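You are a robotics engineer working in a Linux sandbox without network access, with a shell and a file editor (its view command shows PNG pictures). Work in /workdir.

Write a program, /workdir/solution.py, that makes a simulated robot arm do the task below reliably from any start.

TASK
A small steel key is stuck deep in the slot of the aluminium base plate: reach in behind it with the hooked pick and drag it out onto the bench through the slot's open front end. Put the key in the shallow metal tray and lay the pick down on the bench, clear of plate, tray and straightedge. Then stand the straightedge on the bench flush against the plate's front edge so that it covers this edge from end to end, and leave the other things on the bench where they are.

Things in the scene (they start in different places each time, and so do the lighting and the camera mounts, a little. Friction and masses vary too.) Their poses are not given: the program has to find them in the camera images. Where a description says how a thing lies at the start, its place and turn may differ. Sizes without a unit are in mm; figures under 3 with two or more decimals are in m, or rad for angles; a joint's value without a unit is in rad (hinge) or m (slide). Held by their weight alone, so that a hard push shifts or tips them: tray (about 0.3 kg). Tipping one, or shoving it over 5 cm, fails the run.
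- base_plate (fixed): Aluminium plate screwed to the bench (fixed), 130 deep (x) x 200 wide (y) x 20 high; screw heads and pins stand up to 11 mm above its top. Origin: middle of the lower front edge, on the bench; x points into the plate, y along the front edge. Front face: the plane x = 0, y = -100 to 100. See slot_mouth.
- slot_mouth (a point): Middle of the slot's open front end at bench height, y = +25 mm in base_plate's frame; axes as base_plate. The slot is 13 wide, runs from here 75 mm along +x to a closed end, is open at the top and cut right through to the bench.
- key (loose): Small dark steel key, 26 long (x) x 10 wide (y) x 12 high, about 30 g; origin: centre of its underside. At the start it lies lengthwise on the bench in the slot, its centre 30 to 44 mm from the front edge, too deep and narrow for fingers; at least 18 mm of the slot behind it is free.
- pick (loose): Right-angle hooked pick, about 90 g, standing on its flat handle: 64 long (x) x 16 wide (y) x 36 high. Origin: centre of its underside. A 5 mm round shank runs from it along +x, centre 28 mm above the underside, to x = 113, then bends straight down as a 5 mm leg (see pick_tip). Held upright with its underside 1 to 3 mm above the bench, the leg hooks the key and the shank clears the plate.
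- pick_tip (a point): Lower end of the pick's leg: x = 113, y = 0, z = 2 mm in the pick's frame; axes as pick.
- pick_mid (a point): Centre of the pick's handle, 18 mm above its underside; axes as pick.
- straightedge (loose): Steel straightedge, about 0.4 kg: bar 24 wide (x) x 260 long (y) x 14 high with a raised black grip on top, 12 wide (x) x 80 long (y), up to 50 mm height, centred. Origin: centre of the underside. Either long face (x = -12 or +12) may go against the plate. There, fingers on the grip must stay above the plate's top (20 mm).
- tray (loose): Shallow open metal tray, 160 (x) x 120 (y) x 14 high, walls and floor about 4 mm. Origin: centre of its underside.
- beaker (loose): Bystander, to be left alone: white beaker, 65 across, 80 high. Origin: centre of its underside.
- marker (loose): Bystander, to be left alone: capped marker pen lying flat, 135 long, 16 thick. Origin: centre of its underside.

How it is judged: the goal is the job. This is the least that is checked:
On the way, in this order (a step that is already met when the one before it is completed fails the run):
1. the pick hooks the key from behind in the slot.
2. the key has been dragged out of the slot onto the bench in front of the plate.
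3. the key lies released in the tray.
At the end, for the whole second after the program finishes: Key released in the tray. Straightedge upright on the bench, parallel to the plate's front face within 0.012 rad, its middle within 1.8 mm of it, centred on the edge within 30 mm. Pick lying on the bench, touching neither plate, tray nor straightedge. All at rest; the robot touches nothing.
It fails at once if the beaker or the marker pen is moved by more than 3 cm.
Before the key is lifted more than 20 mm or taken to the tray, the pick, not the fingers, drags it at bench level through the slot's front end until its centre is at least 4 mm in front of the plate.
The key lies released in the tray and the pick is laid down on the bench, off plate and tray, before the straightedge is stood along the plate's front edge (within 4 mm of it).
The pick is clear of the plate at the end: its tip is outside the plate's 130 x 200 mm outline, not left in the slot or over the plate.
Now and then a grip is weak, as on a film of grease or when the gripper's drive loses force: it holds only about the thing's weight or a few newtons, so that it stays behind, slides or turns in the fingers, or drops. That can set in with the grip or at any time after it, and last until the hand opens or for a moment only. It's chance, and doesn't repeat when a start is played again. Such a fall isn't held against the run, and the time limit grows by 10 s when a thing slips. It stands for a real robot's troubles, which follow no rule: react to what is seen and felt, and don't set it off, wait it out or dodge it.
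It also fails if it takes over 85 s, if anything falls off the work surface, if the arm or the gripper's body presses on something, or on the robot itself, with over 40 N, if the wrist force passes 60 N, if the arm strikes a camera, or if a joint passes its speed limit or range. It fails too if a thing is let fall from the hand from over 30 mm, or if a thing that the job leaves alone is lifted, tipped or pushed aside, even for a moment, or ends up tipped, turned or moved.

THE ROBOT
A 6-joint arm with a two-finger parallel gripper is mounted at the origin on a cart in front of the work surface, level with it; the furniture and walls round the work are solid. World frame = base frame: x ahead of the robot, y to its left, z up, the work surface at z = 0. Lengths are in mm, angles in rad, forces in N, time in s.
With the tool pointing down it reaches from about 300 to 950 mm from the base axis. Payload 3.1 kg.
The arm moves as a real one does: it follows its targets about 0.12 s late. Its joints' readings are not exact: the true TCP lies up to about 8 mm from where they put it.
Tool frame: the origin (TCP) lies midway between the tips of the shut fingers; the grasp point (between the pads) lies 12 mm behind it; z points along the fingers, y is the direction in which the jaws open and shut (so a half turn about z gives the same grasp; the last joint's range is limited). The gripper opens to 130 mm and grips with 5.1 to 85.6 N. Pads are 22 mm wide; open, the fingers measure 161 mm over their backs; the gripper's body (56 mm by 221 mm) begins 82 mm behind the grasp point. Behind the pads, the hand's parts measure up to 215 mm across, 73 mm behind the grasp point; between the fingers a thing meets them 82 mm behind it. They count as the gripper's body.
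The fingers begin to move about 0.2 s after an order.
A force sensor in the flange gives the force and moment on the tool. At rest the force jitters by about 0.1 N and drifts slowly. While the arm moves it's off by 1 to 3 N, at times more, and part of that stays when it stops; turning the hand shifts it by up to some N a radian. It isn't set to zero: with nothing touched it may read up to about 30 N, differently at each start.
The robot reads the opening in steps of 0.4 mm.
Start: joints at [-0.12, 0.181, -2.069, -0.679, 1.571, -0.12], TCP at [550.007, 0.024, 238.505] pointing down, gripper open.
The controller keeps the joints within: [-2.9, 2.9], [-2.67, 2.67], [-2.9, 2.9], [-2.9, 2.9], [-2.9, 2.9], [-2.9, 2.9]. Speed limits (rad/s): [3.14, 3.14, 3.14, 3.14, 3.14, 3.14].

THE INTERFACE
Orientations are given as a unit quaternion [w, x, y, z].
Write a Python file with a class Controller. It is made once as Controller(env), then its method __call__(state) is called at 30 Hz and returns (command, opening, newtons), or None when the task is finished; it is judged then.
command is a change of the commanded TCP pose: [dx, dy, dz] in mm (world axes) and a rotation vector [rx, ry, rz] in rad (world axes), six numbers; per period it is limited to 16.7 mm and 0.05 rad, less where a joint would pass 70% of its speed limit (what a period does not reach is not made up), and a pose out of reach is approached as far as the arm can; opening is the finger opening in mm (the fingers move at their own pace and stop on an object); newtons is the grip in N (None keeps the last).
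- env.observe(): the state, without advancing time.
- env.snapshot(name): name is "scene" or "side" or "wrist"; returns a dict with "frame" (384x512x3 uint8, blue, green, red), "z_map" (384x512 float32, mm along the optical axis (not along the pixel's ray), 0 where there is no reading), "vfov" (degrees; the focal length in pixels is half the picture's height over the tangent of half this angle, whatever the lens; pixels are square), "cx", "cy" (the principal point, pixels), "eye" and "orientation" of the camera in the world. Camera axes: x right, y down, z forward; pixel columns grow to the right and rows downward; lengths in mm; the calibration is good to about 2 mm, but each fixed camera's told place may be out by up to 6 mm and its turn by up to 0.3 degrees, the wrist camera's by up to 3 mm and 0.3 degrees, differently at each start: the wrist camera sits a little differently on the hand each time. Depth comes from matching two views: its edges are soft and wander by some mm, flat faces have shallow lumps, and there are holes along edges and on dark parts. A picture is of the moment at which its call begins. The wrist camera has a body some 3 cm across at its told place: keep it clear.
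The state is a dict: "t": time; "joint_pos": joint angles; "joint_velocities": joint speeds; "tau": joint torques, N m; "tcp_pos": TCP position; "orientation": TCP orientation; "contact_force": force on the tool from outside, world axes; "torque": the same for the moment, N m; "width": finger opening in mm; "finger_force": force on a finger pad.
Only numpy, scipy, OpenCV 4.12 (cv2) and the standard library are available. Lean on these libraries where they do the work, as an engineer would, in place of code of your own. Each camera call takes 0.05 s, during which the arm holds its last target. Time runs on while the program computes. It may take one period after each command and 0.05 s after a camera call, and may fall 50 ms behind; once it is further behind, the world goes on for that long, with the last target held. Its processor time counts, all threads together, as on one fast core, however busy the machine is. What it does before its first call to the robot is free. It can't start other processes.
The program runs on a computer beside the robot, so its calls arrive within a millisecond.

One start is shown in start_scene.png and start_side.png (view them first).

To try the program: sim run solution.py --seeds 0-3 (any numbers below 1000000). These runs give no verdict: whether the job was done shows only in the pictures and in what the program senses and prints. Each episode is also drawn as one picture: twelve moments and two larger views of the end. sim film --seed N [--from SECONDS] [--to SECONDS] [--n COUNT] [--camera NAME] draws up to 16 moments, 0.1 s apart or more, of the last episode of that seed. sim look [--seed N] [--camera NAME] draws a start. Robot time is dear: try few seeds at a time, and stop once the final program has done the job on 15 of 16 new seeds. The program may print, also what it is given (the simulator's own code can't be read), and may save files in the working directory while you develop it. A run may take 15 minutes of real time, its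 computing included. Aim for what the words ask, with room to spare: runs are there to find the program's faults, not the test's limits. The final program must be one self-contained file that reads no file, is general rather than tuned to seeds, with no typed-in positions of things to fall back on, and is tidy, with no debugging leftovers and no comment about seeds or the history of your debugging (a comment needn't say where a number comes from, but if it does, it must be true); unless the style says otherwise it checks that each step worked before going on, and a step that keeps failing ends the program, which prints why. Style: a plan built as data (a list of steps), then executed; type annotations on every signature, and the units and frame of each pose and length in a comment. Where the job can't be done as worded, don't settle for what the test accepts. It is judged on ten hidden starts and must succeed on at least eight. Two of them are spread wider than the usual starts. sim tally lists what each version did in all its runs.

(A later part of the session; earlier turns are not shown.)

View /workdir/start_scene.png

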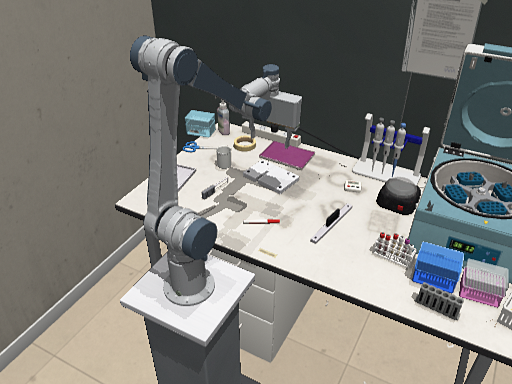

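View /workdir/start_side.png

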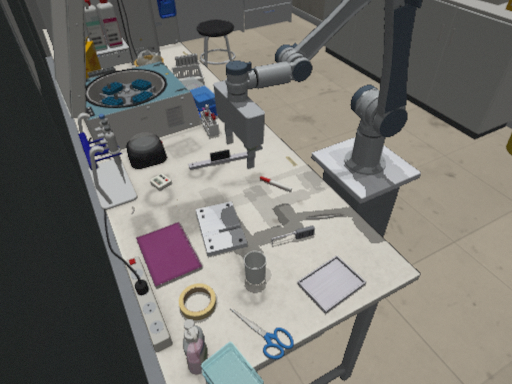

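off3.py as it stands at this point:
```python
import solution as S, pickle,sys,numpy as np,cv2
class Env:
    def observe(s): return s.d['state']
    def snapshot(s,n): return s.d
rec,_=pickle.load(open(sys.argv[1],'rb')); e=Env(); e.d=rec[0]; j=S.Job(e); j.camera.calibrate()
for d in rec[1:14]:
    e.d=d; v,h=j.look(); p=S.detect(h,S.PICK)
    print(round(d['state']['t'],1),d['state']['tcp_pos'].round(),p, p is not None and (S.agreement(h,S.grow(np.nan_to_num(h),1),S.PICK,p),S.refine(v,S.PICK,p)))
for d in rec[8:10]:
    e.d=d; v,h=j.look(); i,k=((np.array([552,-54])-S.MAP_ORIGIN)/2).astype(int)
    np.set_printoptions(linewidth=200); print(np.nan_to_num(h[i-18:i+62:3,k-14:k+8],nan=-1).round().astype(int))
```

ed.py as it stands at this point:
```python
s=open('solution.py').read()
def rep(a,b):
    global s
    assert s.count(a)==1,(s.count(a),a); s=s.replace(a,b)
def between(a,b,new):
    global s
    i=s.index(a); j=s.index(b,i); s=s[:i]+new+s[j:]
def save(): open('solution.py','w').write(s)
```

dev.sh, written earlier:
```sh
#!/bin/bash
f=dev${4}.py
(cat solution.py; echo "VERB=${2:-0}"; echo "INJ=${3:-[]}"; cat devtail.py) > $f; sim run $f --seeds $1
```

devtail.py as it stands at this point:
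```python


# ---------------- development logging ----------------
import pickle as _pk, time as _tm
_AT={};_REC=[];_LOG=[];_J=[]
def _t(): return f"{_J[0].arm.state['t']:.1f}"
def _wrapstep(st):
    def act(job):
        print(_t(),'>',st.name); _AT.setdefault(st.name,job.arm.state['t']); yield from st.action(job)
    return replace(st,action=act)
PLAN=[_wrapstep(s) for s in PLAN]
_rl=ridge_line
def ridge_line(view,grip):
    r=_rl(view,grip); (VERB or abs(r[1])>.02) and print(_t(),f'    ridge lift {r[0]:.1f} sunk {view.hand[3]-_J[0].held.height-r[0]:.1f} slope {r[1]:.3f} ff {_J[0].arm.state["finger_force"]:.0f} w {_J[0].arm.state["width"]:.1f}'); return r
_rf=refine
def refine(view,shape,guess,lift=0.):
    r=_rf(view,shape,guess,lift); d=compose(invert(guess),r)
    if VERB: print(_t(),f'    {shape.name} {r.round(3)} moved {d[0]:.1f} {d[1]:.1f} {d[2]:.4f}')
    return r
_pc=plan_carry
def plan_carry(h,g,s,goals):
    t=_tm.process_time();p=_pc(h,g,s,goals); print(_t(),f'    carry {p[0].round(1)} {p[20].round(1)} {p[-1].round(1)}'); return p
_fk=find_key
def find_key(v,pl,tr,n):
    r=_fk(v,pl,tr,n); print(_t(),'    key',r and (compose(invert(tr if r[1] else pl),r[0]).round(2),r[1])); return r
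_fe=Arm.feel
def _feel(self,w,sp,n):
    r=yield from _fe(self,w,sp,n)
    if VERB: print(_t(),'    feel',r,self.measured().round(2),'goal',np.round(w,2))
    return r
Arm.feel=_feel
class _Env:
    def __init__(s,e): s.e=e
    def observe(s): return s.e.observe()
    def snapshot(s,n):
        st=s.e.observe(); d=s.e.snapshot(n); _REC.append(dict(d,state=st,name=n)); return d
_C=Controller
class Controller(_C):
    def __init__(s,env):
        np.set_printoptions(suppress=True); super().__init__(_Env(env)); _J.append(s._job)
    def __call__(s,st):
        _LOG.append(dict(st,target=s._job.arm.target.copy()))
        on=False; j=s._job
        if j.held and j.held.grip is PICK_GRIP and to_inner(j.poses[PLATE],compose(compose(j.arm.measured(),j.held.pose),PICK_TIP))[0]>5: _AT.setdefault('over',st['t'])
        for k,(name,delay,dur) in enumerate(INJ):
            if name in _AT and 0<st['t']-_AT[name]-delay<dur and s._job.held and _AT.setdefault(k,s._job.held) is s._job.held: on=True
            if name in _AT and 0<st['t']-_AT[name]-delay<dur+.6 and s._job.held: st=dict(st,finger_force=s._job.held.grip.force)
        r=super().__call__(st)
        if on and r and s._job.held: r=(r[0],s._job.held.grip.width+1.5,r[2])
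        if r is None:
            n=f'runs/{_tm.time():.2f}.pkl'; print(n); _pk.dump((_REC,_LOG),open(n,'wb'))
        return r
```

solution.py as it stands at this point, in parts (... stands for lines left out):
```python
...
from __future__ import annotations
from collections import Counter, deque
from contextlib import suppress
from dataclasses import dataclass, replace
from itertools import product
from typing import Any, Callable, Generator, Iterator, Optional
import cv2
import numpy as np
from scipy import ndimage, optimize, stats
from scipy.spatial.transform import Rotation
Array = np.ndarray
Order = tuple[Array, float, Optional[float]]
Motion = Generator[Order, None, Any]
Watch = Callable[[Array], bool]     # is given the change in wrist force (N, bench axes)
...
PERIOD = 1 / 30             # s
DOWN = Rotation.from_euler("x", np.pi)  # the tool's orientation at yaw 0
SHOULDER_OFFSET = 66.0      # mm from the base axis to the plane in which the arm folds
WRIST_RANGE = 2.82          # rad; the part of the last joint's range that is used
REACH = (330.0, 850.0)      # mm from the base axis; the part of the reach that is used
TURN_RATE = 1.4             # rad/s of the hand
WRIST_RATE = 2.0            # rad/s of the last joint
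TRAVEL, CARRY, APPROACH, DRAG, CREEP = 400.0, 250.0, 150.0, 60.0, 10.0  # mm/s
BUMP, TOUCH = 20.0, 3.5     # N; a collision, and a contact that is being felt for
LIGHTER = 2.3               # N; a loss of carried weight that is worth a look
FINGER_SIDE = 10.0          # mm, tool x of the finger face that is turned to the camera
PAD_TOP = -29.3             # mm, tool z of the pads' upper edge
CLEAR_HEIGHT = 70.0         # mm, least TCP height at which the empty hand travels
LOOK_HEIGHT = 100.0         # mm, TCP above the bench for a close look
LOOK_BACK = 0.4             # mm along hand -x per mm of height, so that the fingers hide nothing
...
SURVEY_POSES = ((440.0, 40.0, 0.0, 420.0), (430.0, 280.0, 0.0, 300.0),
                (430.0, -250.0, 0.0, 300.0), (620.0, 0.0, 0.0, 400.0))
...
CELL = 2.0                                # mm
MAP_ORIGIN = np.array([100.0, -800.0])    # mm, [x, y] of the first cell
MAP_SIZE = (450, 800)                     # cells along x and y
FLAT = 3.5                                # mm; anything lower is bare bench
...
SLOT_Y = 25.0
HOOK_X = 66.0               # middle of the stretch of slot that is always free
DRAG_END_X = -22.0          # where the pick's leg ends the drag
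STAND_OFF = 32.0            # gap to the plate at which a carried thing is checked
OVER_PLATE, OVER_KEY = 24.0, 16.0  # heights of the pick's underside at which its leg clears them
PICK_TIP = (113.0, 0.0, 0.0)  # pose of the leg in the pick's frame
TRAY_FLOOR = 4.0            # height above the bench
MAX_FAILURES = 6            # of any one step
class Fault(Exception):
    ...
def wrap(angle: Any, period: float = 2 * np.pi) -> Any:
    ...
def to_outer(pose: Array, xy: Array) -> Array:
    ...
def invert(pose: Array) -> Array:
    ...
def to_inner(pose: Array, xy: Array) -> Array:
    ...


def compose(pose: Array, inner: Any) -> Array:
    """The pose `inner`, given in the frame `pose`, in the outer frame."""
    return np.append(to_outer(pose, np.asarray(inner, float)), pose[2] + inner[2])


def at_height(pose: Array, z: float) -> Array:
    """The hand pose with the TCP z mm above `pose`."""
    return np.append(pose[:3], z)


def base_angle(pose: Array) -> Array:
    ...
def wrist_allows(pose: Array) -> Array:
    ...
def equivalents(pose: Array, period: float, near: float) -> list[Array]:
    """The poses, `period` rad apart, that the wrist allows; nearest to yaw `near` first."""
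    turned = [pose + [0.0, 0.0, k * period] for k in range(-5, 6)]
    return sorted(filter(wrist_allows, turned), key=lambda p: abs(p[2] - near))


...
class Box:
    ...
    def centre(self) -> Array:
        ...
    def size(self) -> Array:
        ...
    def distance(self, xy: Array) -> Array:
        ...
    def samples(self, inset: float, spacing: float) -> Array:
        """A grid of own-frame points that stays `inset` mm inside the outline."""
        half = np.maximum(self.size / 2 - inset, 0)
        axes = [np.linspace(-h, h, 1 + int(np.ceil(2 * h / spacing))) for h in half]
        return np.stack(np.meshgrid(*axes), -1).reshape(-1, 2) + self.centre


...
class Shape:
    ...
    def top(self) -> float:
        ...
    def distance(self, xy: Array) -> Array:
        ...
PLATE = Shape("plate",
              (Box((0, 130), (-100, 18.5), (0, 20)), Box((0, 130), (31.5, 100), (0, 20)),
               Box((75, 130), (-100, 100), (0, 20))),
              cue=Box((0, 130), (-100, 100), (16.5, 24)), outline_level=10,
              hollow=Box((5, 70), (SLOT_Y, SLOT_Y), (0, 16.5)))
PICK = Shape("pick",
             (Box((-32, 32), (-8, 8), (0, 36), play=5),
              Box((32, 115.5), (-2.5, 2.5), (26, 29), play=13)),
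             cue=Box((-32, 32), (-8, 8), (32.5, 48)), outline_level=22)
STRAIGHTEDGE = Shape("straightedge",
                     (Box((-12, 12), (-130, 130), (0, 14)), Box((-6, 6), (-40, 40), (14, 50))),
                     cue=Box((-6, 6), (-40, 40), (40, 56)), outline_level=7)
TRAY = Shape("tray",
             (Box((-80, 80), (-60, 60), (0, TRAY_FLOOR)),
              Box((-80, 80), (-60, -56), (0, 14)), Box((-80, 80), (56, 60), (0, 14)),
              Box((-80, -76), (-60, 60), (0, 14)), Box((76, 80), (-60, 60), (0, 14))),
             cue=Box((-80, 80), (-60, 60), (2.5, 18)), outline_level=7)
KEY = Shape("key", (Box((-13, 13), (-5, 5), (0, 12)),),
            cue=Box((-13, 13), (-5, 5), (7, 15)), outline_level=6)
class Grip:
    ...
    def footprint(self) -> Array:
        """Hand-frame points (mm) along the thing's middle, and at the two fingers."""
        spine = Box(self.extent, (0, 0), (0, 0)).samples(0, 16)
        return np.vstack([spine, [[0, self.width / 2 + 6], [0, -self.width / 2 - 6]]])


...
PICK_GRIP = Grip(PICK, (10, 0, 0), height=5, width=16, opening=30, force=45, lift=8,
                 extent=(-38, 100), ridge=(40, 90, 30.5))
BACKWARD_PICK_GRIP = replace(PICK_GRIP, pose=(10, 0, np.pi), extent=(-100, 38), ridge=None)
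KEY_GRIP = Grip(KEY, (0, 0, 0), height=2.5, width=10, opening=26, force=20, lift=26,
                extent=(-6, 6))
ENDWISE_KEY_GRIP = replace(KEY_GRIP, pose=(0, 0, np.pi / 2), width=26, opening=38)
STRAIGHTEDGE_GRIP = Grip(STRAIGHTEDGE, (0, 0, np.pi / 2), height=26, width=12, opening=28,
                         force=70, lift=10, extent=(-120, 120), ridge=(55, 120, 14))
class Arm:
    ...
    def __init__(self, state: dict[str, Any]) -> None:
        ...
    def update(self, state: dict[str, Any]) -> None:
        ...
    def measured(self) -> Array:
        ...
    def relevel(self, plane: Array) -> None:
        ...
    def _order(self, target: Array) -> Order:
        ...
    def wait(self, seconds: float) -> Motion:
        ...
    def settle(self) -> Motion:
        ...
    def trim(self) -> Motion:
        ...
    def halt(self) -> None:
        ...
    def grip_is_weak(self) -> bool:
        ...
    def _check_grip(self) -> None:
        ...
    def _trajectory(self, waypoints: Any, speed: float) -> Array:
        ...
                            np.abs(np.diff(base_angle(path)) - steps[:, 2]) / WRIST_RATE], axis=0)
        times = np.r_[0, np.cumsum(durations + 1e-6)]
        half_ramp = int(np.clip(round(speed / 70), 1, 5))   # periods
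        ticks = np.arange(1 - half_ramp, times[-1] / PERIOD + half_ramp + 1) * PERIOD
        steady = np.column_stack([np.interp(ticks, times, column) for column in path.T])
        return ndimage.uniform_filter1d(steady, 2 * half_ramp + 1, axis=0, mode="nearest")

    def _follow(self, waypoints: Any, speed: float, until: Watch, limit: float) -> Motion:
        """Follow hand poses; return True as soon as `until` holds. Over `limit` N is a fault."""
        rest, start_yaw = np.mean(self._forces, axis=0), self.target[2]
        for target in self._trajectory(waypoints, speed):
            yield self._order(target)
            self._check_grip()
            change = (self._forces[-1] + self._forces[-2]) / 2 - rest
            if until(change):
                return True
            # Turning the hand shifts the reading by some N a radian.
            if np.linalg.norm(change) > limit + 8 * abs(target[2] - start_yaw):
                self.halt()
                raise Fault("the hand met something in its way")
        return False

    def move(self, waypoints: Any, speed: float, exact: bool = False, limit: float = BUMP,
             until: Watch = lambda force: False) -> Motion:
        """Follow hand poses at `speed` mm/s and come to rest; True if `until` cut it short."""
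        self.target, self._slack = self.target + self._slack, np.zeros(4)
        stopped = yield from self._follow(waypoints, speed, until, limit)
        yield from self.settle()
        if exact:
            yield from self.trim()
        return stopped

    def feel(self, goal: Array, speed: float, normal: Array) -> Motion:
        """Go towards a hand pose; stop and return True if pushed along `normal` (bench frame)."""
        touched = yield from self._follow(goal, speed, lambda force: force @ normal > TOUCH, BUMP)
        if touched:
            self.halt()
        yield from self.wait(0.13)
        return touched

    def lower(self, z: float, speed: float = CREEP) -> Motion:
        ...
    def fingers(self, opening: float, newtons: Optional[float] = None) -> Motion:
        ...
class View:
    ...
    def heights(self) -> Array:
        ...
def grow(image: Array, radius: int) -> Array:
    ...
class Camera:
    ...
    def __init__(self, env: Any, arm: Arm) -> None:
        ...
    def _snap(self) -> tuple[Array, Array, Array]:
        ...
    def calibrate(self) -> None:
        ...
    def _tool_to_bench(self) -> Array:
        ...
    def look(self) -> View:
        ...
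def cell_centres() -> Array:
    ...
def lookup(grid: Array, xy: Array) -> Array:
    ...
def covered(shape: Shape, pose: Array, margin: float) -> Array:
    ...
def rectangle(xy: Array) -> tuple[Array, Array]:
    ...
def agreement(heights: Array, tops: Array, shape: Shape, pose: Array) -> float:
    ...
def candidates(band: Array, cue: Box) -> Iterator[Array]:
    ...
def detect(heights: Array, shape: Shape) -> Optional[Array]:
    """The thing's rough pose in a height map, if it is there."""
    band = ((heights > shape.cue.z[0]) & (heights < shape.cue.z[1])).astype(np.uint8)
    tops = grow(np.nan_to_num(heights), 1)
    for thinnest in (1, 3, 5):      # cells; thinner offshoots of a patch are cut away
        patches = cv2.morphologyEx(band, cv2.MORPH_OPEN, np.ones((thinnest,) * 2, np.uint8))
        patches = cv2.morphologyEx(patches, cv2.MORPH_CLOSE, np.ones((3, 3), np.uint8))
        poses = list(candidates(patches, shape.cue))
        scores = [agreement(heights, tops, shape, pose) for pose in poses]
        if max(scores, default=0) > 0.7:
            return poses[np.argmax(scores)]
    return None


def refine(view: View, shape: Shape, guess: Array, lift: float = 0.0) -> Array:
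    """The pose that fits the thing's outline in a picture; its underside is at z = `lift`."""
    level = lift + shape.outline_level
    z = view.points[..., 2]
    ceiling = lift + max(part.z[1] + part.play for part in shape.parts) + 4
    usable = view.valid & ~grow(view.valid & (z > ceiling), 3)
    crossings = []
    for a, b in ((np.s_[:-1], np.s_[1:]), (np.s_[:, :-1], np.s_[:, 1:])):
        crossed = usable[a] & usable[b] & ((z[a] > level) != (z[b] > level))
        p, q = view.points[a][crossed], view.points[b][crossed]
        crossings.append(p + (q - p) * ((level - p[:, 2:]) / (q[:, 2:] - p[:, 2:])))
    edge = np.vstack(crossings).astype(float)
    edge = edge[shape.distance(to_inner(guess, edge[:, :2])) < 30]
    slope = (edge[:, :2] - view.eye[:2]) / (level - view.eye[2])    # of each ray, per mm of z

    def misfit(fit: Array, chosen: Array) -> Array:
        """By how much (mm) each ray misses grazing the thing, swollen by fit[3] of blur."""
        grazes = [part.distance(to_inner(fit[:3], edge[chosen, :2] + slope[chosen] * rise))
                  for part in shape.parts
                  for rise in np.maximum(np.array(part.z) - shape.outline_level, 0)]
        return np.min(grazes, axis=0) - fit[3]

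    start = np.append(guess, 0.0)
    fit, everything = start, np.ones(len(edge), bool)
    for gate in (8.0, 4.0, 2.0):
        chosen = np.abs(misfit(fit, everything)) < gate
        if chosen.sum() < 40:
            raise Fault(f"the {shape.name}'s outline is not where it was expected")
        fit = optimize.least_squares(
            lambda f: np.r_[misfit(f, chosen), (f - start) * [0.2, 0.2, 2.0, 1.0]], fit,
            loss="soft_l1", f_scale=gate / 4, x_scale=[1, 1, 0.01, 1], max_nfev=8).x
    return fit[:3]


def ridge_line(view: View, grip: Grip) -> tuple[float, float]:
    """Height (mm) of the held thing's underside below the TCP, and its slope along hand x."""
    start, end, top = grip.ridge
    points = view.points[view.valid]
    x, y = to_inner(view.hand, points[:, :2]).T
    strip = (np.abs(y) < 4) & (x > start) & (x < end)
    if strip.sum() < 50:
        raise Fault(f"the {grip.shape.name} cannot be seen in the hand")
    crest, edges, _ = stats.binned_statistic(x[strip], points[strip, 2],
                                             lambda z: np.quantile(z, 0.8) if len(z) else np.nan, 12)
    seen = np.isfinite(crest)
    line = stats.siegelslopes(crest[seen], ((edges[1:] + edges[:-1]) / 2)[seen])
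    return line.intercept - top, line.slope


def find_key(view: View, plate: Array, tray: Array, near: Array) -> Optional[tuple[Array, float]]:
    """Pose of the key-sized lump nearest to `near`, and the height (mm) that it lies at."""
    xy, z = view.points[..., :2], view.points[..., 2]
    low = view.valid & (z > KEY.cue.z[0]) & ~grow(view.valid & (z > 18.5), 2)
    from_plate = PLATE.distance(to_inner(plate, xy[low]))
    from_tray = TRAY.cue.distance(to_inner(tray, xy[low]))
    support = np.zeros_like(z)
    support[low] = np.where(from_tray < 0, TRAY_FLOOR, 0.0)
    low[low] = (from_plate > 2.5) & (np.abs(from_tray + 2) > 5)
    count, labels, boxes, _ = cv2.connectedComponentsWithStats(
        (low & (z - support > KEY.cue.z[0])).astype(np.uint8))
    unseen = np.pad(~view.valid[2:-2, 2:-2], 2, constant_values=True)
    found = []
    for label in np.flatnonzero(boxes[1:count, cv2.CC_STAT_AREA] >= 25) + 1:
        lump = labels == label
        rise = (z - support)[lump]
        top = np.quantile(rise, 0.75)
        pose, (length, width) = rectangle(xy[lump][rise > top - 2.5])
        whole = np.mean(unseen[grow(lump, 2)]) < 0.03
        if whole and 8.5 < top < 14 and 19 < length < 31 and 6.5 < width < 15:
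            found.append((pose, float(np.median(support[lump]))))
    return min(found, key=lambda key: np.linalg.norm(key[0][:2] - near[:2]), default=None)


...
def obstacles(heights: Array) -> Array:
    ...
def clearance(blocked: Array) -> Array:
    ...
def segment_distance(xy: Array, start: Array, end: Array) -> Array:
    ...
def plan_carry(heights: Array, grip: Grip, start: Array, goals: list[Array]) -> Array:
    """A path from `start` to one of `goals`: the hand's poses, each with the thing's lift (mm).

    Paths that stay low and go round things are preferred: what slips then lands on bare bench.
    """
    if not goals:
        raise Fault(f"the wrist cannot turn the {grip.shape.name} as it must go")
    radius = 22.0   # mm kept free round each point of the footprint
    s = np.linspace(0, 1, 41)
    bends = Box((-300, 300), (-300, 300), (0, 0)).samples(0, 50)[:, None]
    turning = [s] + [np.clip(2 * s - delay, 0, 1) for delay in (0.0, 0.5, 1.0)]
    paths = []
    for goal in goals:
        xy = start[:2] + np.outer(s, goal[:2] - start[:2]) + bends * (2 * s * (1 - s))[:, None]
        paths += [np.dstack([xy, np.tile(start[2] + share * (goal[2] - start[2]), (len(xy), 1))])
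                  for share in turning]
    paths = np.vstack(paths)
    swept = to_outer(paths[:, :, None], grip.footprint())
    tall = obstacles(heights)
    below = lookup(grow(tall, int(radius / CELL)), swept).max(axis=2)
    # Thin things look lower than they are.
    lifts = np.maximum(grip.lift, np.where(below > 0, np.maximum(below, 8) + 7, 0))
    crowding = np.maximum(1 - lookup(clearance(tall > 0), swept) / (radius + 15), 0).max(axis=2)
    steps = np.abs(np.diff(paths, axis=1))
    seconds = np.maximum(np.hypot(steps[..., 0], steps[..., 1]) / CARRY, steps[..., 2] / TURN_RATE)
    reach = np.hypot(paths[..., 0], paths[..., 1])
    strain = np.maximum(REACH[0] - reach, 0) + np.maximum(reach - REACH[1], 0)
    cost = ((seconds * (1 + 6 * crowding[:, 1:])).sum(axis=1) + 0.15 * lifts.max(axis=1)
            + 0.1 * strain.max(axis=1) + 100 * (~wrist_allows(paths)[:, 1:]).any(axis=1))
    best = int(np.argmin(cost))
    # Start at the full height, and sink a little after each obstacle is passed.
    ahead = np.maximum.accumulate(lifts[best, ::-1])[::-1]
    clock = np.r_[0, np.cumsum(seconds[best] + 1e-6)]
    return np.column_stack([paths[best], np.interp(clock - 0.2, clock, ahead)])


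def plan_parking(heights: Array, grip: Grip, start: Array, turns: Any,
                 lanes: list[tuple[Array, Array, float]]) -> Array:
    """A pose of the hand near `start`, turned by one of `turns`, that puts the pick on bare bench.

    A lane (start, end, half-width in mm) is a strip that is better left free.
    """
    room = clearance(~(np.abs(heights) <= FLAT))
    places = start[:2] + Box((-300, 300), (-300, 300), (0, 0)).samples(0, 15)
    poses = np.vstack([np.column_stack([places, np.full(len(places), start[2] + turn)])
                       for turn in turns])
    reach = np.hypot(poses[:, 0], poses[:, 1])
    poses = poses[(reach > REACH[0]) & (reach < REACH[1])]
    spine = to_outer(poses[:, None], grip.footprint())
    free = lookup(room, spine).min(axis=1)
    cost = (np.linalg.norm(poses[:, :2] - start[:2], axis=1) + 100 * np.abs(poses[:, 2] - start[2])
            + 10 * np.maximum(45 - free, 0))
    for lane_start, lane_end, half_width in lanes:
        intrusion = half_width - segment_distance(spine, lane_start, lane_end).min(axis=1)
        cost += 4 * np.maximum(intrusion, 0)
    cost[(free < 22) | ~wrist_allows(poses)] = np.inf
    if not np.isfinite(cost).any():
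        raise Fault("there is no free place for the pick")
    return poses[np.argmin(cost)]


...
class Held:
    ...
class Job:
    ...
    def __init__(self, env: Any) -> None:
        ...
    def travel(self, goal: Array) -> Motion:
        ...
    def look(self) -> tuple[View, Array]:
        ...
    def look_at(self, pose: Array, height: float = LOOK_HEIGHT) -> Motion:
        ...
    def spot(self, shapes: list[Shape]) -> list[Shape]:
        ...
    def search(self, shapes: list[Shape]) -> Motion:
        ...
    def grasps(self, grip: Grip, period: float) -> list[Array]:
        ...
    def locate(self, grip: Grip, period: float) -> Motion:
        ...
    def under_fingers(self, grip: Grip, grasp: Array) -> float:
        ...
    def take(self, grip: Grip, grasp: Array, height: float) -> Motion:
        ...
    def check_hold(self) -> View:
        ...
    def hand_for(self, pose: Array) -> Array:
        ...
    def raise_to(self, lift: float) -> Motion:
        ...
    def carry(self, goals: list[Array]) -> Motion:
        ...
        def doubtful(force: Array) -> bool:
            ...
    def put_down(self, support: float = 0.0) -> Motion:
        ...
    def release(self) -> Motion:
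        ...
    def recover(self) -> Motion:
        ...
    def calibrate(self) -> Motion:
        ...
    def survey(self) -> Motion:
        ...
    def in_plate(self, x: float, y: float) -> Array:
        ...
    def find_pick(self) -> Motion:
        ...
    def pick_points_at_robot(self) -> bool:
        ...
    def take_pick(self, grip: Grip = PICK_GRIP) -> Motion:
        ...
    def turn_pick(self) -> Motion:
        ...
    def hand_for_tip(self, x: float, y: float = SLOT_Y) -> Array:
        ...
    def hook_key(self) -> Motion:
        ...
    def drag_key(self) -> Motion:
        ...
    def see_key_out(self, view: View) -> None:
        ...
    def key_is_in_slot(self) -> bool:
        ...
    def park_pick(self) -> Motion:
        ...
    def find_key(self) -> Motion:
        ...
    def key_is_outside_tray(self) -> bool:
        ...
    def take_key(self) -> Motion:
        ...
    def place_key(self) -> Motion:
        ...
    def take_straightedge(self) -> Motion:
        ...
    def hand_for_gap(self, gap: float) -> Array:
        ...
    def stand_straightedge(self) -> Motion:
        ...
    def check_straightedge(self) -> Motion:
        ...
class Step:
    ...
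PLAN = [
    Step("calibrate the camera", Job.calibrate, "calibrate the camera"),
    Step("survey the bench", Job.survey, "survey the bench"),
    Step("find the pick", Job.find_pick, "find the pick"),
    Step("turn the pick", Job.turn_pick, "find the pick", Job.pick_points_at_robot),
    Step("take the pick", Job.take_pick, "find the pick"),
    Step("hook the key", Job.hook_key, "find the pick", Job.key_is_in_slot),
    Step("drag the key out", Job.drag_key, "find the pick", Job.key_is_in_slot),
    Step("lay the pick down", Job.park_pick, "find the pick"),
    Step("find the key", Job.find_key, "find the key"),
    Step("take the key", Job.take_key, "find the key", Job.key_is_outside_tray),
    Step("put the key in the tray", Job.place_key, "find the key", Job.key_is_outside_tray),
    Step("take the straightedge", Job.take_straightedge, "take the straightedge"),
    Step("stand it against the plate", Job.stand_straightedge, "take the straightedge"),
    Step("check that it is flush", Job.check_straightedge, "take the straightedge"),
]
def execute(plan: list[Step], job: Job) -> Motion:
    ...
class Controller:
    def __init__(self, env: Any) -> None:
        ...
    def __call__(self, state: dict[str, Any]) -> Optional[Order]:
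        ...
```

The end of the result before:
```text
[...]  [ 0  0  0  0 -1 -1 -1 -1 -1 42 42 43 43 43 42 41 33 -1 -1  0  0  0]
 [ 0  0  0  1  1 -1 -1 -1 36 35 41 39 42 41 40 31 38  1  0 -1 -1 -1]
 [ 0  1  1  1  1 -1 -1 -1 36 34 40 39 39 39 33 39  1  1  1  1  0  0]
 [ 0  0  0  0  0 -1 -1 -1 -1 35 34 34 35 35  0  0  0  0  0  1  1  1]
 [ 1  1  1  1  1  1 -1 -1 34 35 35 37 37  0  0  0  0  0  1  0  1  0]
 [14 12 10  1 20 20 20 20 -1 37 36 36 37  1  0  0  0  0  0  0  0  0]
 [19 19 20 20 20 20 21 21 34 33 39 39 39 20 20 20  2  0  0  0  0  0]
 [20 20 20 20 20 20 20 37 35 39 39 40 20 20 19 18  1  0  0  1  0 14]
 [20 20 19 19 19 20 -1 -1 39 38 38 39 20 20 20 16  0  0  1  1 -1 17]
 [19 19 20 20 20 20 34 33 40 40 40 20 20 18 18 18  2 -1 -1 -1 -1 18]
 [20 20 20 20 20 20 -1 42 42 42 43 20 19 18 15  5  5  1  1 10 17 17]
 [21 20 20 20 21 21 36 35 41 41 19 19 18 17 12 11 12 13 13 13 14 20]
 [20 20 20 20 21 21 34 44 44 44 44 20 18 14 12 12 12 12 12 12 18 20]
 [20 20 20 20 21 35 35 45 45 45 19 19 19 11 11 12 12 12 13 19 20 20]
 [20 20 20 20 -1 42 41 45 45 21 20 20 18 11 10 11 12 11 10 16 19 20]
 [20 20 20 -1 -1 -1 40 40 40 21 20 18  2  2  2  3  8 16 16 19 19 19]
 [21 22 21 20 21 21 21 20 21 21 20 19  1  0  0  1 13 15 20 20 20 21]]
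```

```bash
cd /workdir; sed -i 's/for thinnest in (1, 3, 5):      #/for thinnest in (1, 3, 5, 7):   #/' solution.py; python3 off3.py runs/1799222432.23.pkl | sed -n 7,10p; ./dev.sh 23 0 "[('over',0,9)]" b | grep -v carry; awk 'length>100{print FILENAME":"FNR": "length}' solution.py; sed -n '/^class Held/,$p' solution.py
```

```text
13.8 [445. -39.  97.] [552.22955322 -53.47541046   6.19252544] (np.float64(0.8200000000000001), array([548.05617387, -52.92617017,   6.16609978]))
14.8 [443. -40. 246.] [554.         -56.           6.19985197] (np.float64(0.97), array([549.04706327, -53.01263716,   6.15906783]))
15.9 [440.  39. 415.] [559.21618652 -54.70270157   6.14907106] (np.float64(1.0), array([552.29751733, -54.69787517,   6.14518109]))
17.2 [430. 280. 297.] [552.78460693 -58.72308731   6.15883033] (np.float64(1.0), array([551.35313466, -56.02812667,   6.13219126]))
seed 23: ran (70.66 s, 0.24 s of it while the program computed)
  peaks (forces smoothed over 0.04 s; joint_speed as a share of its limit): {'wrist_N': 27.56, 'joint_speed': 0.56}
  printed:
    0.0 > calibrate the camera
    0.0 > survey the bench
    1.2 > find the pick
    2.8     key None
    2.8 > take the pick
    5.1 > hook the key
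    5.5 s: 'hook the key' failed: the fingers have lost their force
    7.5 > find the pick
    8.2     key None
    8.2 > take the pick
    10.5 > hook the key
    10.9 s: 'hook the key' failed: the fingers have lost their force
    12.9 > find the pick
    13.6     key None
    13.6 > take the pick
    15.8 > hook the key
    19.3 s: 'hook the key' failed: the fingers have lost their force
    23.8 > find the pick
    24.5     key None
    24.5 > take the pick
    27.0 > hook the key
    27.7     ridge lift 33.3 sunk -5.0 slope 0.124 ff 45 w 15.7
    27.7 s: 'hook the key' failed: it has slipped in the fingers (-5.0 mm, 0.124 rad)
    32.0 > find the pick
    32.7     key None
    32.7 > take the pick
    35.2 > hook the key
    40.4 > drag the key out
    43.3     key (array([-35.37,  20.21,  -6.05]), 0.0)
    43.3 > lay the pick down
    47.3 > find the key
    48.5     key (array([-34.74,  19.95,  -6.06]), 0.0)
    48.5 > take the key
    50.7 > put the key in the tray
    57.2     key (array([ 1.27, -0.62, -0.  ]), 4.0)
    57.2 > take the straightedge
    62.0 > stand it against the plate
    68.5 > check that it is flush
    straightedge: gap -0.3 mm, skew 0.0015 rad, -0.6 mm off centre
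    69.2 s: done
    runs/1799222547.31.pkl
seed 23 drawn, picture: /workdir/pics/film_40_23.png
1 run
solution.py:583: 101
solution.py:723: 103
solution.py:981: 101
solution.py:982: 102
solution.py:1045: 102
solution.py:1048: 103
class Held:
    """The thing in the hand."""
    grip: Grip
    pose: Array         # the thing's pose in the hand frame
    height: float       # mm, TCP above its underside as last seen
    taken_at: float     # mm, the same when the fingers closed


class Job:
    """What is known of the bench, and the actions that the plan's steps name."""

    def __init__(self, env: Any) -> None:
        self.arm = Arm(env.observe())
        self.camera = Camera(env, self.arm)
        self.heights = np.full(MAP_SIZE, np.nan, np.float32)    # mm, bench frame
        self.poses: dict[Shape, Array] = {}                     # bench frame
        self.held: Optional[Held] = None
        self.key_support = 0.0      # mm, height of what the key lies on
        self.key_is_out = False

    # ---- Moving and looking with an empty hand ----
    def travel(self, goal: Array) -> Motion:
        """Go to a hand pose, over whatever stands on the way."""
        start = self.arm.target
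        line = np.linspace(start[:2], goal[:2], 30)[:, None]
        under = lookup(obstacles(self.heights), line + Box((-45, 45), (-45, 45), (0, 0)).samples(0, 3))
        safe = max(under.max() + 25, CLEAR_HEIGHT)
        yield from self.arm.move([at_height(start, max(start[3], safe)),
                                  at_height(goal, max(goal[3], safe)), goal], TRAVEL)

    def look(self) -> tuple[View, Array]:
        """Take a picture and enter it in the map; also returns it as a map of its own."""
        view = self.camera.look()
        heights = view.heights()
        self.heights = np.where(np.isfinite(heights), heights, self.heights)
        return view, heights

    def look_at(self, pose: Array, height: float = LOOK_HEIGHT) -> Motion:
        """Look from `height` mm at what a hand at `pose` would take hold of."""
        place = compose(pose, (-LOOK_BACK * height, 0, 0))
        place[2] = np.clip(place[2], *(base_angle(place) + np.array([-1, 1]) * WRIST_RANGE))
        yield from self.travel(at_height(place, height))
        return self.look()

    def spot(self, shapes: list[Shape]) -> list[Shape]:
        """Take a picture, note the rough poses of these things, and return those not in it."""
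        _, heights = self.look()
        found = {shape: detect(heights, shape) for shape in shapes}
        self.poses.update({shape: pose for shape, pose in found.items() if pose is not None})
        return [shape for shape, pose in found.items() if pose is None]

    def search(self, shapes: list[Shape]) -> Motion:
        """Look from here, then from high above the bench, until these things are found."""
        missing = self.spot(shapes)
        for pose in SURVEY_POSES:
            if missing:
                yield from self.travel(np.array(pose))
                missing = self.spot(missing)
        if missing:
            raise Fault("cannot find the " + " or the ".join(shape.name for shape in missing))

    def grasps(self, grip: Grip, period: float) -> list[Array]:
        """The poses of the hand, `period` rad apart, that take this grip; nearest first."""
        return equivalents(compose(self.poses[grip.shape], grip.pose), period, self.arm.target[2])

    def locate(self, grip: Grip, period: float) -> Motion:
        """Measure a thing's pose from close by; search for it if it is not where it was left."""
        shape = grip.shape
        for _ in range(2):
            grasp = (self.grasps(grip, period) or self.grasps(grip, np.pi))[0]
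            view, heights = yield from self.look_at(grasp)
            rough = detect(heights, shape)
            if rough is not None:
                self.poses[shape] = refine(view, shape, rough)
                return view
            yield from self.travel(at_height(self.arm.target, 2.5 * LOOK_HEIGHT))
            yield from self.search([shape])
        raise Fault(f"cannot get a close view of the {shape.name}")

    # ---- Handling ----
    def under_fingers(self, grip: Grip, grasp: Array) -> float:
        """Height (mm) of the tallest other thing where the open fingers come down."""
        others = obstacles(self.heights)
        others[covered(grip.shape, self.poses[grip.shape], 4)] = 0
        reach = grip.opening / 2 + 13
        fingers = Box((-13, 13), (-reach, reach), (0, 0)).samples(0, 2)
        return float(np.quantile(lookup(others, to_outer(grasp, fingers)), 0.98))

    def take(self, grip: Grip, grasp: Array, height: float) -> Motion:
        """Close the fingers on a thing on the bench, with the TCP `height` mm above `grasp`."""
        arm, pose = self.arm, self.poses[grip.shape]
        arm.opening = grip.opening
        yield from self.travel(at_height(grasp, grip.shape.top + 20))
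        yield from arm.move(at_height(grasp, height), APPROACH, exact=True, limit=12)
        yield from arm.fingers(0.0, grip.force)
        if not -2.5 < arm.state["width"] - grip.width < 3.5:
            raise Fault(f"the fingers closed to {arm.state['width']:.1f} mm")
        arm.held_width = arm.state["width"]
        self.held = Held(grip, compose(invert(grasp), pose), height, height)
        self.heights[covered(grip.shape, pose, 7)] = 0

    def check_hold(self) -> View:
        """See how the thing sits in the hand; a fault if it is loose, or has slid or turned."""
        held, view = self.held, self.camera.look()
        if self.arm.grip_is_weak():
            raise Fault("the fingers have lost their force")
        if held.grip.ridge:
            lift, slope = ridge_line(view, held.grip)
            sunk = view.hand[3] - lift - held.taken_at
            if abs(slope) > 0.03 or abs(sunk) > 3.5:
                raise Fault(f"it has slipped in the fingers ({sunk:.1f} mm, {slope:.3f} rad)")
            pose = refine(view, held.grip.shape, compose(view.hand, held.pose), lift)
            held.pose, held.height = compose(invert(view.hand[:3]), pose), held.taken_at + sunk
        return view

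    def hand_for(self, pose: Array) -> Array:
        """The pose of the hand that puts the held thing at `pose`, with the least turn."""
        hand = compose(pose, invert(self.held.pose))
        hand[2] = self.arm.target[2] + wrap(hand[2] - self.arm.target[2])
        return hand

    def raise_to(self, lift: float) -> Motion:
        """Bring the held thing's underside straight up or down to `lift` mm."""
        yield from self.arm.move(at_height(self.arm.target, self.held.height + lift), APPROACH)

    def carry(self, goals: list[Array]) -> Motion:
        """Lift the held thing and take the hand to the handiest of these poses.

        If the grip feels wrong on the way, the hand stops over bare bench and looks.
        """
        arm, held = self.arm, self.held
        room = clearance(obstacles(self.heights) > 0)

        def doubtful(force: Array) -> bool:
            return ((force[2] > LIGHTER or arm.grip_is_weak())
                    and lookup(room, to_outer(arm.target, held.grip.footprint())).min() > 20)

        for _ in range(MAX_FAILURES):
            path = plan_carry(self.heights, held.grip, arm.target[:3], goals)
            if held.height + path[0, 3] > arm.target[3] + 2.5:
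                yield from self.raise_to(path[0, 3])
                self.check_hold()
            if not (yield from arm.move(path + [0, 0, 0, held.height], CARRY, until=doubtful)):
                return
            self.check_hold()
        raise Fault("the grip keeps feeling wrong")

    def put_down(self, support: float = 0.0) -> Motion:
        """Lower the held thing until it rests at z = `support`, and open the fingers."""
        arm, held = self.arm, self.held
        resting = support + held.height
        if arm.target[3] > resting + 9:
            yield from arm.lower(resting + 4, DRAG)
        yield from arm.lower(resting - 2.5)
        yield from self.release()
        shape = held.grip.shape
        self.heights[covered(shape, self.poses[shape], 1)] = support + shape.top

    def release(self) -> Motion:
        """Open the fingers, and note where the thing was left."""
        held, self.held = self.held, None
        self.poses[held.grip.shape] = compose(self.arm.measured(), held.pose)
        yield from self.arm.fingers(held.grip.opening)
        yield from self.arm.move(at_height(self.arm.target, CLEAR_HEIGHT), CARRY)

    def recover(self) -> Motion:
        """After a fault: put down what is still held, and free the hand."""
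        arm, held = self.arm, self.held
        yield from arm.wait(0.2)
        if held is None:
            if arm.target[3] < CLEAR_HEIGHT - 5:
                yield from arm.fingers(max(arm.opening, arm.state["width"] + 12))
                yield from arm.move(at_height(arm.target, CLEAR_HEIGHT), APPROACH)
            return
        if arm.held_width is not None and held.grip is PICK_GRIP:
            tip = compose(compose(arm.target, held.pose), PICK_TIP)
            x, y = to_inner(self.poses[PLATE], tip)
            if x > -5 and abs(y - SLOT_Y) < 30:     # it must not be left leaning on the plate
                with suppress(Fault):
                    back = self.hand_for_tip(DRAG_END_X, y)
                    yield from arm.move(at_height(back, arm.target[3]), DRAG)
        if arm.held_width is not None:
            with suppress(Fault):
                yield from arm.lower(held.height - 0.5, 2.5 * CREEP)
        yield from self.release()

    # ---- Steps: the bench ----
    def calibrate(self) -> Motion:
        yield from self.arm.wait(PERIOD)
        self.camera.calibrate()

    def survey(self) -> Motion:
        missing = self.spot([PLATE, PICK, STRAIGHTEDGE, TRAY])
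        self.arm.opening = PICK_GRIP.opening
        yield from self.travel(np.array(SURVEY_POSES[0]))
        yield from self.search(missing)

    def in_plate(self, x: float, y: float) -> Array:
        """The pose at (x, y) mm in the plate's frame, with the plate's axes."""
        return compose(self.poses[PLATE], (x, y, 0))

    # ---- Steps: the pick ----
    def find_pick(self) -> Motion:
        self.arm.opening = PICK_GRIP.opening
        view = yield from self.locate(PICK_GRIP, 2 * np.pi)
        self.see_key_out(view)

    def pick_points_at_robot(self) -> bool:
        """Whether the wrist cannot turn far enough to have the shank in the camera's view."""
        return not self.grasps(PICK_GRIP, 2 * np.pi)

    def take_pick(self, grip: Grip = PICK_GRIP) -> Motion:
        grasps = self.grasps(grip, 2 * np.pi)
        if not grasps:
            raise Fault("the wrist cannot turn to the pick")
        height = np.clip(self.under_fingers(grip, grasps[0]) + 4, grip.height, 22)
        yield from self.take(grip, grasps[0], height)

    def turn_pick(self) -> Motion:
        """Take the pick backwards and put it down turned, so that it can be taken properly."""
        yield from self.take_pick(BACKWARD_PICK_GRIP)
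        yield from self.carry([plan_parking(self.heights, BACKWARD_PICK_GRIP, self.arm.target[:3],
                                            (-1.5, -1.0, 1.0, 1.5), [])])
        yield from self.put_down()
        yield from self.find_pick()

    def hand_for_tip(self, x: float, y: float = SLOT_Y) -> Array:
        """The pose of the hand that has the pick's leg at (x, y) mm in the plate's frame."""
        return self.hand_for(compose(self.in_plate(x, y), invert(np.array(PICK_TIP))))

    def hook_key(self) -> Motion:
        arm = self.arm
        beside = SLOT_Y - 13    # a leg that sank in front of the key would push it deeper
        yield from self.carry(equivalents(self.hand_for_tip(-STAND_OFF, beside), 2 * np.pi, 0.0))
        yield from self.raise_to(OVER_PLATE)
        self.check_hold()
        hover = self.held.height + OVER_PLATE
        yield from arm.move(at_height(self.hand_for_tip(HOOK_X, beside), hover), APPROACH)
        for _ in range(3):
            view = self.check_hold()
            self.poses[PLATE] = refine(view, PLATE, self.poses[PLATE])
            goal = self.hand_for_tip(HOOK_X)
            off = np.linalg.norm(goal[:2] - view.hand[:2]) + 100 * abs(goal[2] - view.hand[2])
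            yield from arm.move(at_height(goal, hover), DRAG, exact=True)
            if off < 4:
                break
        else:
            raise Fault("the leg does not line up with the slot")
        if (yield from arm.lower(self.held.height + 2.0, 35.0)):
            raise Fault("the leg did not go down into the slot")
        yield from arm.settle()
        self.check_hold()

    def drag_key(self) -> Motion:
        arm = self.arm
        yield from arm.move(at_height(self.hand_for_tip(DRAG_END_X), arm.target[3]), DRAG, limit=30)
        self.check_hold()
        # Ease off the key, then stand aside so that the shank does not hide it.
        hover = self.held.height + OVER_KEY
        eased = self.hand_for_tip(DRAG_END_X + 3)
        yield from arm.move([at_height(eased, arm.target[3]), at_height(eased, hover)], DRAG)
        yield from arm.move(at_height(self.hand_for_tip(DRAG_END_X, SLOT_Y + 25), hover), APPROACH)
        view = self.check_hold()
        self.see_key_out(view)
        if not self.key_is_out:
            raise Fault("the key did not come out of the slot")

    def see_key_out(self, view: View) -> None:
        """Note the key's pose if the picture shows it clear of the slot's mouth."""
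        expected = self.in_plate(DRAG_END_X - 15, SLOT_Y)
        key = find_key(view, self.poses[PLATE], self.poses[TRAY], expected)
        if key and np.linalg.norm(key[0][:2] - expected[:2]) < 40:
            if to_inner(self.poses[PLATE], key[0])[0] < -22:
                self.poses[KEY], self.key_is_out = key[0], True

    def key_is_in_slot(self) -> bool:
        return not self.key_is_out

    def park_pick(self) -> Motion:
        self.heights[covered(KEY, self.poses[KEY], 0)] = KEY.top
        heights = self.heights.copy()
        front = self.in_plate(-STAND_OFF - 12, 0)
        heights[covered(STRAIGHTEDGE, front, 12) | covered(KEY, self.poses[KEY], 20)] = KEY.top
        lanes = [(self.poses[KEY], self.poses[TRAY], 50.0), (self.poses[STRAIGHTEDGE], front, 130.0)]
        goal = plan_parking(heights, PICK_GRIP, self.arm.target[:3], np.linspace(-1.2, 1.2, 7), lanes)
        yield from self.carry([goal])
        self.check_hold()
        yield from self.put_down()
        view, _ = self.look()
        pose = refine(view, PICK, self.poses[PICK])
        if np.linalg.norm(pose[:2] - self.poses[PICK][:2]) > 8:
            raise Fault("the pick is not where it was put")

    # ---- Steps: the key ----
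    def find_key(self) -> Motion:
        self.arm.opening = KEY_GRIP.opening
        for height in (LOOK_HEIGHT, 2.2 * LOOK_HEIGHT, LOOK_HEIGHT):
            view, _ = yield from self.look_at(self.grasps(KEY_GRIP, np.pi)[0], height)
            key = find_key(view, self.poses[PLATE], self.poses[TRAY], self.poses[KEY])
            if key:
                self.poses[KEY], self.key_support = key
                if height == LOOK_HEIGHT:
                    return
        raise Fault("cannot find the key")

    def key_is_outside_tray(self) -> bool:
        return self.key_support != TRAY_FLOOR

    def take_key(self) -> Motion:
        """Grip the key by its sides or its ends, off centre if need be, where the fingers fit."""
        for grip in (KEY_GRIP, ENDWISE_KEY_GRIP):
            for shift in (0, 8, -8):
                grasp = compose(self.grasps(grip, np.pi)[0], (shift, 0, 0))
                if self.under_fingers(grip, grasp) < 6:
                    yield from self.take(grip, grasp, grip.height)
                    return
        raise Fault("the key lies too close to something else")

    def place_key(self) -> Motion:
        yield from self.carry([np.append(self.poses[TRAY][:2], self.arm.target[2])])
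        yield from self.put_down(TRAY_FLOOR)
        yield from self.find_key()
        if self.key_is_outside_tray():
            raise Fault("the key is not in the tray")

    # ---- Steps: the straightedge ----
    def take_straightedge(self) -> Motion:
        grip = STRAIGHTEDGE_GRIP
        self.arm.opening = grip.opening
        yield from self.locate(grip, np.pi)
        yield from self.take(grip, self.grasps(grip, np.pi)[0], grip.height)

    def hand_for_gap(self, gap: float) -> Array:
        """The pose of the hand that has the straightedge `gap` mm from the plate's front."""
        hand = self.hand_for(self.in_plate(-12 - gap, 0))
        hand[2] = self.arm.target[2] + wrap(hand[2] - self.arm.target[2], np.pi)
        pose = compose(hand, self.held.pose)
        hand[:2] += self.in_plate(-12 - gap, 0)[:2] - pose[:2]
        return hand

    def stand_straightedge(self) -> Motion:
        arm = self.arm
        yield from self.carry(equivalents(self.hand_for_gap(STAND_OFF), np.pi, 0.0))
        view = self.check_hold()
        self.poses[PLATE] = refine(view, PLATE, self.poses[PLATE])
        skim = self.held.height + 2.0
        near = self.hand_for_gap(5)
        yield from arm.move([at_height(near, arm.target[3]), at_height(near, skim)], DRAG, exact=True)
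        outward = -np.array([np.cos(self.poses[PLATE][2]), np.sin(self.poses[PLATE][2]), 0.0])
        for _ in range(3):
            if not (yield from arm.feel(at_height(self.hand_for_gap(-4), skim), 0.6 * CREEP, outward)):
                raise Fault("the straightedge did not meet the plate")
            if (arm.measured() - at_height(self.hand_for_gap(0), skim))[:2] @ outward[:2] < 1.5:
                break
            skim += 2.5     # stopped short of the plate: it rubs on the bench
            yield from arm.move(at_height(self.hand_for_gap(3), skim), DRAG)
        # Lean on the plate a little, so that it stays in touch on the way down.
        yield from arm.move(arm.target - 0.5 * np.append(outward, 0.0), CREEP)
        yield from self.put_down()

    def check_straightedge(self) -> Motion:
        view, _ = yield from self.look_at(self.arm.target[:3])
        plate = refine(view, PLATE, self.poses[PLATE])
        self.poses[STRAIGHTEDGE] = refine(view, STRAIGHTEDGE, self.poses[STRAIGHTEDGE])
        x, y, yaw = compose(invert(plate), self.poses[STRAIGHTEDGE])
        gap, skew = -12 - x, wrap(yaw, np.pi)
        report = f"gap {gap:.1f} mm, skew {skew:.4f} rad, {y:.1f} mm off centre"
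        if gap > 1.3 or abs(skew) > 0.008 or abs(y) > 15:
            raise Fault("it is not flush: " + report)
        print("straightedge: " + report)


# --------------------------------------------------------------------------------------
# The plan
# --------------------------------------------------------------------------------------
@dataclass(frozen=True)
class Step:
    """An action that checks its own result and raises Fault if it did not work."""
    name: str
    action: Callable[[Job], Motion]
    retry_from: str                                 # the step to go back to after a fault
    only_if: Optional[Callable[[Job], bool]] = None


PLAN = [
    Step("calibrate the camera", Job.calibrate, "calibrate the camera"),
    Step("survey the bench", Job.survey, "survey the bench"),
    Step("find the pick", Job.find_pick, "find the pick"),
    Step("turn the pick", Job.turn_pick, "find the pick", Job.pick_points_at_robot),
    Step("take the pick", Job.take_pick, "find the pick"),
    Step("hook the key", Job.hook_key, "find the pick", Job.key_is_in_slot),
    Step("drag the key out", Job.drag_key, "find the pick", Job.key_is_in_slot),
    Step("lay the pick down", Job.park_pick, "find the pick"),
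    Step("find the key", Job.find_key, "find the key"),
    Step("take the key", Job.take_key, "find the key", Job.key_is_outside_tray),
    Step("put the key in the tray", Job.place_key, "find the key", Job.key_is_outside_tray),
    Step("take the straightedge", Job.take_straightedge, "take the straightedge"),
    Step("stand it against the plate", Job.stand_straightedge, "take the straightedge"),
    Step("check that it is flush", Job.check_straightedge, "take the straightedge"),
]


def execute(plan: list[Step], job: Job) -> Motion:
    """Run the steps in order; after a fault, free the hand and go back."""
    names = [step.name for step in plan]
    failures: Counter[str] = Counter()
    index = 0
    while index < len(plan):
        step = plan[index]
        try:
            if step.only_if is None or step.only_if(job):
                yield from step.action(job)
            index += 1
        except Fault as fault:
            print(f"{job.arm.state['t']:.1f} s: '{step.name}' failed: {fault}")
            failures[step.name] += 1
            try:
                yield from job.recover()
            except Fault as second:
                print(f"stopping: the hand could not be freed: {second}")
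                return
            if failures[step.name] >= MAX_FAILURES:
                print(f"stopping: '{step.name}' failed {MAX_FAILURES} times")
                return
            index = names.index(step.retry_from)
    print(f"{job.arm.state['t']:.1f} s: done")


class Controller:
    def __init__(self, env: Any) -> None:
        self._job = Job(env)
        self._orders = execute(PLAN, self._job)

    def __call__(self, state: dict[str, Any]) -> Optional[Order]:
        self._job.arm.update(state)
        return next(self._orders, None)
```

```bash
cd /workdir; python3 - <<'E'
from ed import *
rep("TRAVEL, CARRY, APPROACH, DRAG, CREEP = 400.0, 250.0, 150.0, 60.0, 10.0  # mm/s","TRAVEL, CARRY, APPROACH, DRAG, SINK, CREEP = 400.0, 250.0, 150.0, 60.0, 25.0, 10.0  # mm/s")
rep("force=45,","force=30,"); rep("force=20,","force=15,"); rep("force=70,","force=40,")
rep("""        if arm.target[3] > resting + 9:
            yield from arm.lower(resting + 4, DRAG)
        yield from arm.lower(resting - 2.5)
""","""        if arm.target[3] < resting + 5 or not (yield from arm.lower(resting + 2, SINK)):
            yield from arm.lower(resting - 2.5)
""")
rep("2.5 * CREEP","SINK"); rep("self.held.height + 2.0, 35.0)","self.held.height + 2.0, SINK)")
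between("        skim = self.held.height + 2.0\n","        # Lean on the plate",'''        yield from arm.move(at_height(self.hand_for_gap(5), arm.target[3]), DRAG)
        skim = self.held.height + 2.0
        if (yield from arm.lower(skim, SINK)):
            raise Fault("it met the bench too early")
        yield from arm.trim()
        outward = -np.array([np.cos(self.poses[PLATE][2]), np.sin(self.poses[PLATE][2]), 0.0])
        for _ in range(3):
            beyond = at_height(self.hand_for_gap(-4), skim)
            if not (yield from arm.feel(beyond, 0.6 * CREEP, outward)):
                raise Fault("the straightedge did not meet the plate")
            if (arm.measured()[:2] - self.hand_for_gap(0)[:2]) @ outward[:2] < 1.5:
                break
            skim += 2.5     # stopped short of the plate: it rubs on the bench
            yield from arm.move(at_height(self.hand_for_gap(3), skim), DRAG)
''')
# lattice helper
rep('''def at_height(''','''def lattice(half_x: float, half_y: float, spacing: float) -> Array:
    """Points (mm) at most `spacing` apart that fill a rectangle centred on the origin."""
    axes = [np.linspace(-h, h, 1 + int(np.ceil(2 * h / spacing))) for h in (half_x, half_y)]
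    return np.stack(np.meshgrid(*axes), -1).reshape(-1, 2)


def at_height(''')
between("        half = np.maximum(self.size / 2 - inset, 0)","\n\n@dataclass(frozen=True)\nclass Shape","        return self.centre + lattice(*np.maximum(self.size / 2 - inset, 0), spacing)\n")
rep("spine = Box(self.extent, (0, 0), (0, 0)).samples(0, 16)","spine = lattice(np.ptp(self.extent) / 2, 0, 16) + [np.mean(self.extent), 0]")
rep("Box((-300, 300), (-300, 300), (0, 0)).samples(0, 50)","lattice(300, 300, 50)")
rep("Box((-300, 300), (-300, 300), (0, 0)).samples(0, 15)","lattice(300, 300, 15)")
rep("Box((-45, 45), (-45, 45), (0, 0)).samples(0, 3)","lattice(45, 45, 3)")
rep("""        reach = grip.opening / 2 + 13
        fingers = Box((-13, 13), (-reach, reach), (0, 0)).samples(0, 2)
""","""        fingers = lattice(13, grip.opening / 2 + 13, 2)     # mm, hand frame
""")
# no lambdas
rep("""    turned = [pose + [0.0, 0.0, k * period] for k in range(-5, 6)]
    return sorted(filter(wrist_allows, turned), key=lambda p: abs(p[2] - near))
""","""    turned = pose + np.outer(np.arange(-5, 6), [0.0, 0.0, period])
    turned = turned[wrist_allows(turned)]
    return list(turned[np.argsort(np.abs(turned[:, 2] - near))])
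""")
rep("until: Watch, limit: float) -> Motion:","until: Optional[Watch],\n                limit: float) -> Motion:")
rep("if until(change):","if until and until(change):")
rep("until: Watch = lambda force: False)","until: Optional[Watch] = None)")
rep("""        touched = yield from self._follow(goal, speed, lambda force: force @ normal > TOUCH, BUMP)
""","""        def pushed(force: Array) -> bool:
            return force @ normal > TOUCH

        touched = yield from self._follow(goal, speed, pushed, BUMP)
""")
rep("""    start = np.append(guess, 0.0)
    fit, everything""","""    def residuals(fit: Array, chosen: Array) -> Array:
        \"\"\"The misfits, and a weak pull to the guess for what the picture leaves open.\"\"\"
        return np.r_[misfit(fit, chosen), (fit - start) * [0.2, 0.2, 2.0, 1.0]]

    start = np.append(guess, 0.0)
    fit, everything""")
between("        fit = optimize.least_squares(","    return fit[:3]","""        fit = optimize.least_squares(residuals, fit, args=(chosen,), loss="soft_l1",
                                     f_scale=gate / 4, x_scale=[1, 1, 0.01, 1], max_nfev=8).x
""")
between("    crest, edges, _ =","    return line.intercept","""    x, z = x[strip], points[strip, 2]
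    slices = x // 5
    crest = np.array([[x[slices == k].mean(), np.quantile(z[slices == k], 0.8)]
                      for k in np.unique(slices)])
    if len(crest) < 5:
        raise Fault(f"too little of the {grip.shape.name} can be seen in the hand")
    line = stats.siegelslopes(crest[:, 1], crest[:, 0])
""")
rep("""    if strip.sum() < 50:
        raise Fault(f"the {grip.shape.name} cannot be seen in the hand")
""","")
rep("""    return min(found, key=lambda key: np.linalg.norm(key[0][:2] - near[:2]), default=None)
""","""    distances = [np.linalg.norm(pose[:2] - near[:2]) for pose, _ in found]
    return found[np.argmin(distances)] if found else None
""")
rep("def find_key(view: View, plate: Array, tray: Array, near: Array) -> Optional[tuple[Array, float]]:","def detect_key(view: View, plate: Array, tray: Array,\n               near: Array) -> Optional[tuple[Array, float]]:")
s_=__import__('ed'); s_.s=s_.s.replace("key = find_key(view","key = detect_key(view")
between("        lanes = [(self.poses[KEY]","        yield from self.carry([goal])","""        lanes = [(self.poses[KEY], self.poses[TRAY], 50.0),
                 (self.poses[STRAIGHTEDGE], front, 130.0)]
        turns = np.linspace(-1.2, 1.2, 7)
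        goal = plan_parking(heights, PICK_GRIP, self.arm.target[:3], turns, lanes)
""")
rep('''    def park_pick(self) -> Motion:
''','''    def park_pick(self) -> Motion:
        """Put the pick on bare bench, out of the way of the key and the straightedge."""
''')
rep('''    def hook_key(self) -> Motion:
''','''    def hook_key(self) -> Motion:
        """Bring the leg over the plate, line it up by eye, and sink it behind the key."""
''')
rep('''    def drag_key(self) -> Motion:
''','''    def drag_key(self) -> Motion:
        """Pull the key out along the slot, and see that it came."""
''')
rep('''    def stand_straightedge(self) -> Motion:
''','''    def stand_straightedge(self) -> Motion:
        """Line the straightedge up by eye, feel for the plate's face, and set it down there."""
''')
rep("""    beside = SLOT_Y - 13    # a leg""","""    beside = SLOT_Y - 13    # mm; a leg""")
save()
E
sed -i 's/_fk=find_key/_fk=detect_key/; s/^def find_key/def detect_key/' devtail.py
grep -n lambda solution.py; awk 'length>100{print FILENAME":"FNR": "length}' solution.py; python3 -m pyflakes solution.py 2>&1 | head -3; sim run solution.py --seeds 100-103
```

```text
seed 100: ran (51.64 s, 0.19 s of it while the program computed)
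  peaks (forces smoothed over 0.04 s; joint_speed as a share of its limit): {'wrist_N': 20.73, 'joint_speed': 0.53}
  printed:
    straightedge: gap -0.2 mm, skew -0.0021 rad, 0.5 mm off centre
    50.2 s: done
seed 101: ran (42.43 s, 0.17 s of it while the program computed)
  peaks (forces smoothed over 0.04 s; joint_speed as a share of its limit): {'wrist_N': 16.96, 'joint_speed': 0.43}
  printed:
    straightedge: gap -0.3 mm, skew -0.0021 rad, -1.2 mm off centre
    41.0 s: done
seed 102: ran (43.32 s, 0.1 s of it while the program computed)
  peaks (forces smoothed over 0.04 s; joint_speed as a share of its limit): {'wrist_N': 20.99, 'joint_speed': 0.55}
  printed:
    straightedge: gap -0.1 mm, skew 0.0007 rad, -0.6 mm off centre
    42.0 s: done
seed 103: ran (52.02 s, 0.05 s of it while the program computed)
  peaks (forces smoothed over 0.04 s; joint_speed as a share of its limit): {'wrist_N': 21.37, 'joint_speed': 0.56}
  printed:
    8.4 s: 'hook the key' failed: it has slipped in the fingers (4.2 mm, 0.022 rad)
    straightedge: gap -0.3 mm, skew -0.0024 rad, -0.4 mm off centre
    50.7 s: done
seed 100 drawn, picture: /workdir/pics/film_44_100.png
seed 101 drawn, picture: /workdir/pics/film_44_101.png
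seed 102 drawn, picture: /workdir/pics/film_44_102.png
seed 103 drawn, picture: /workdir/pics/film_44_103.png
4 run
```

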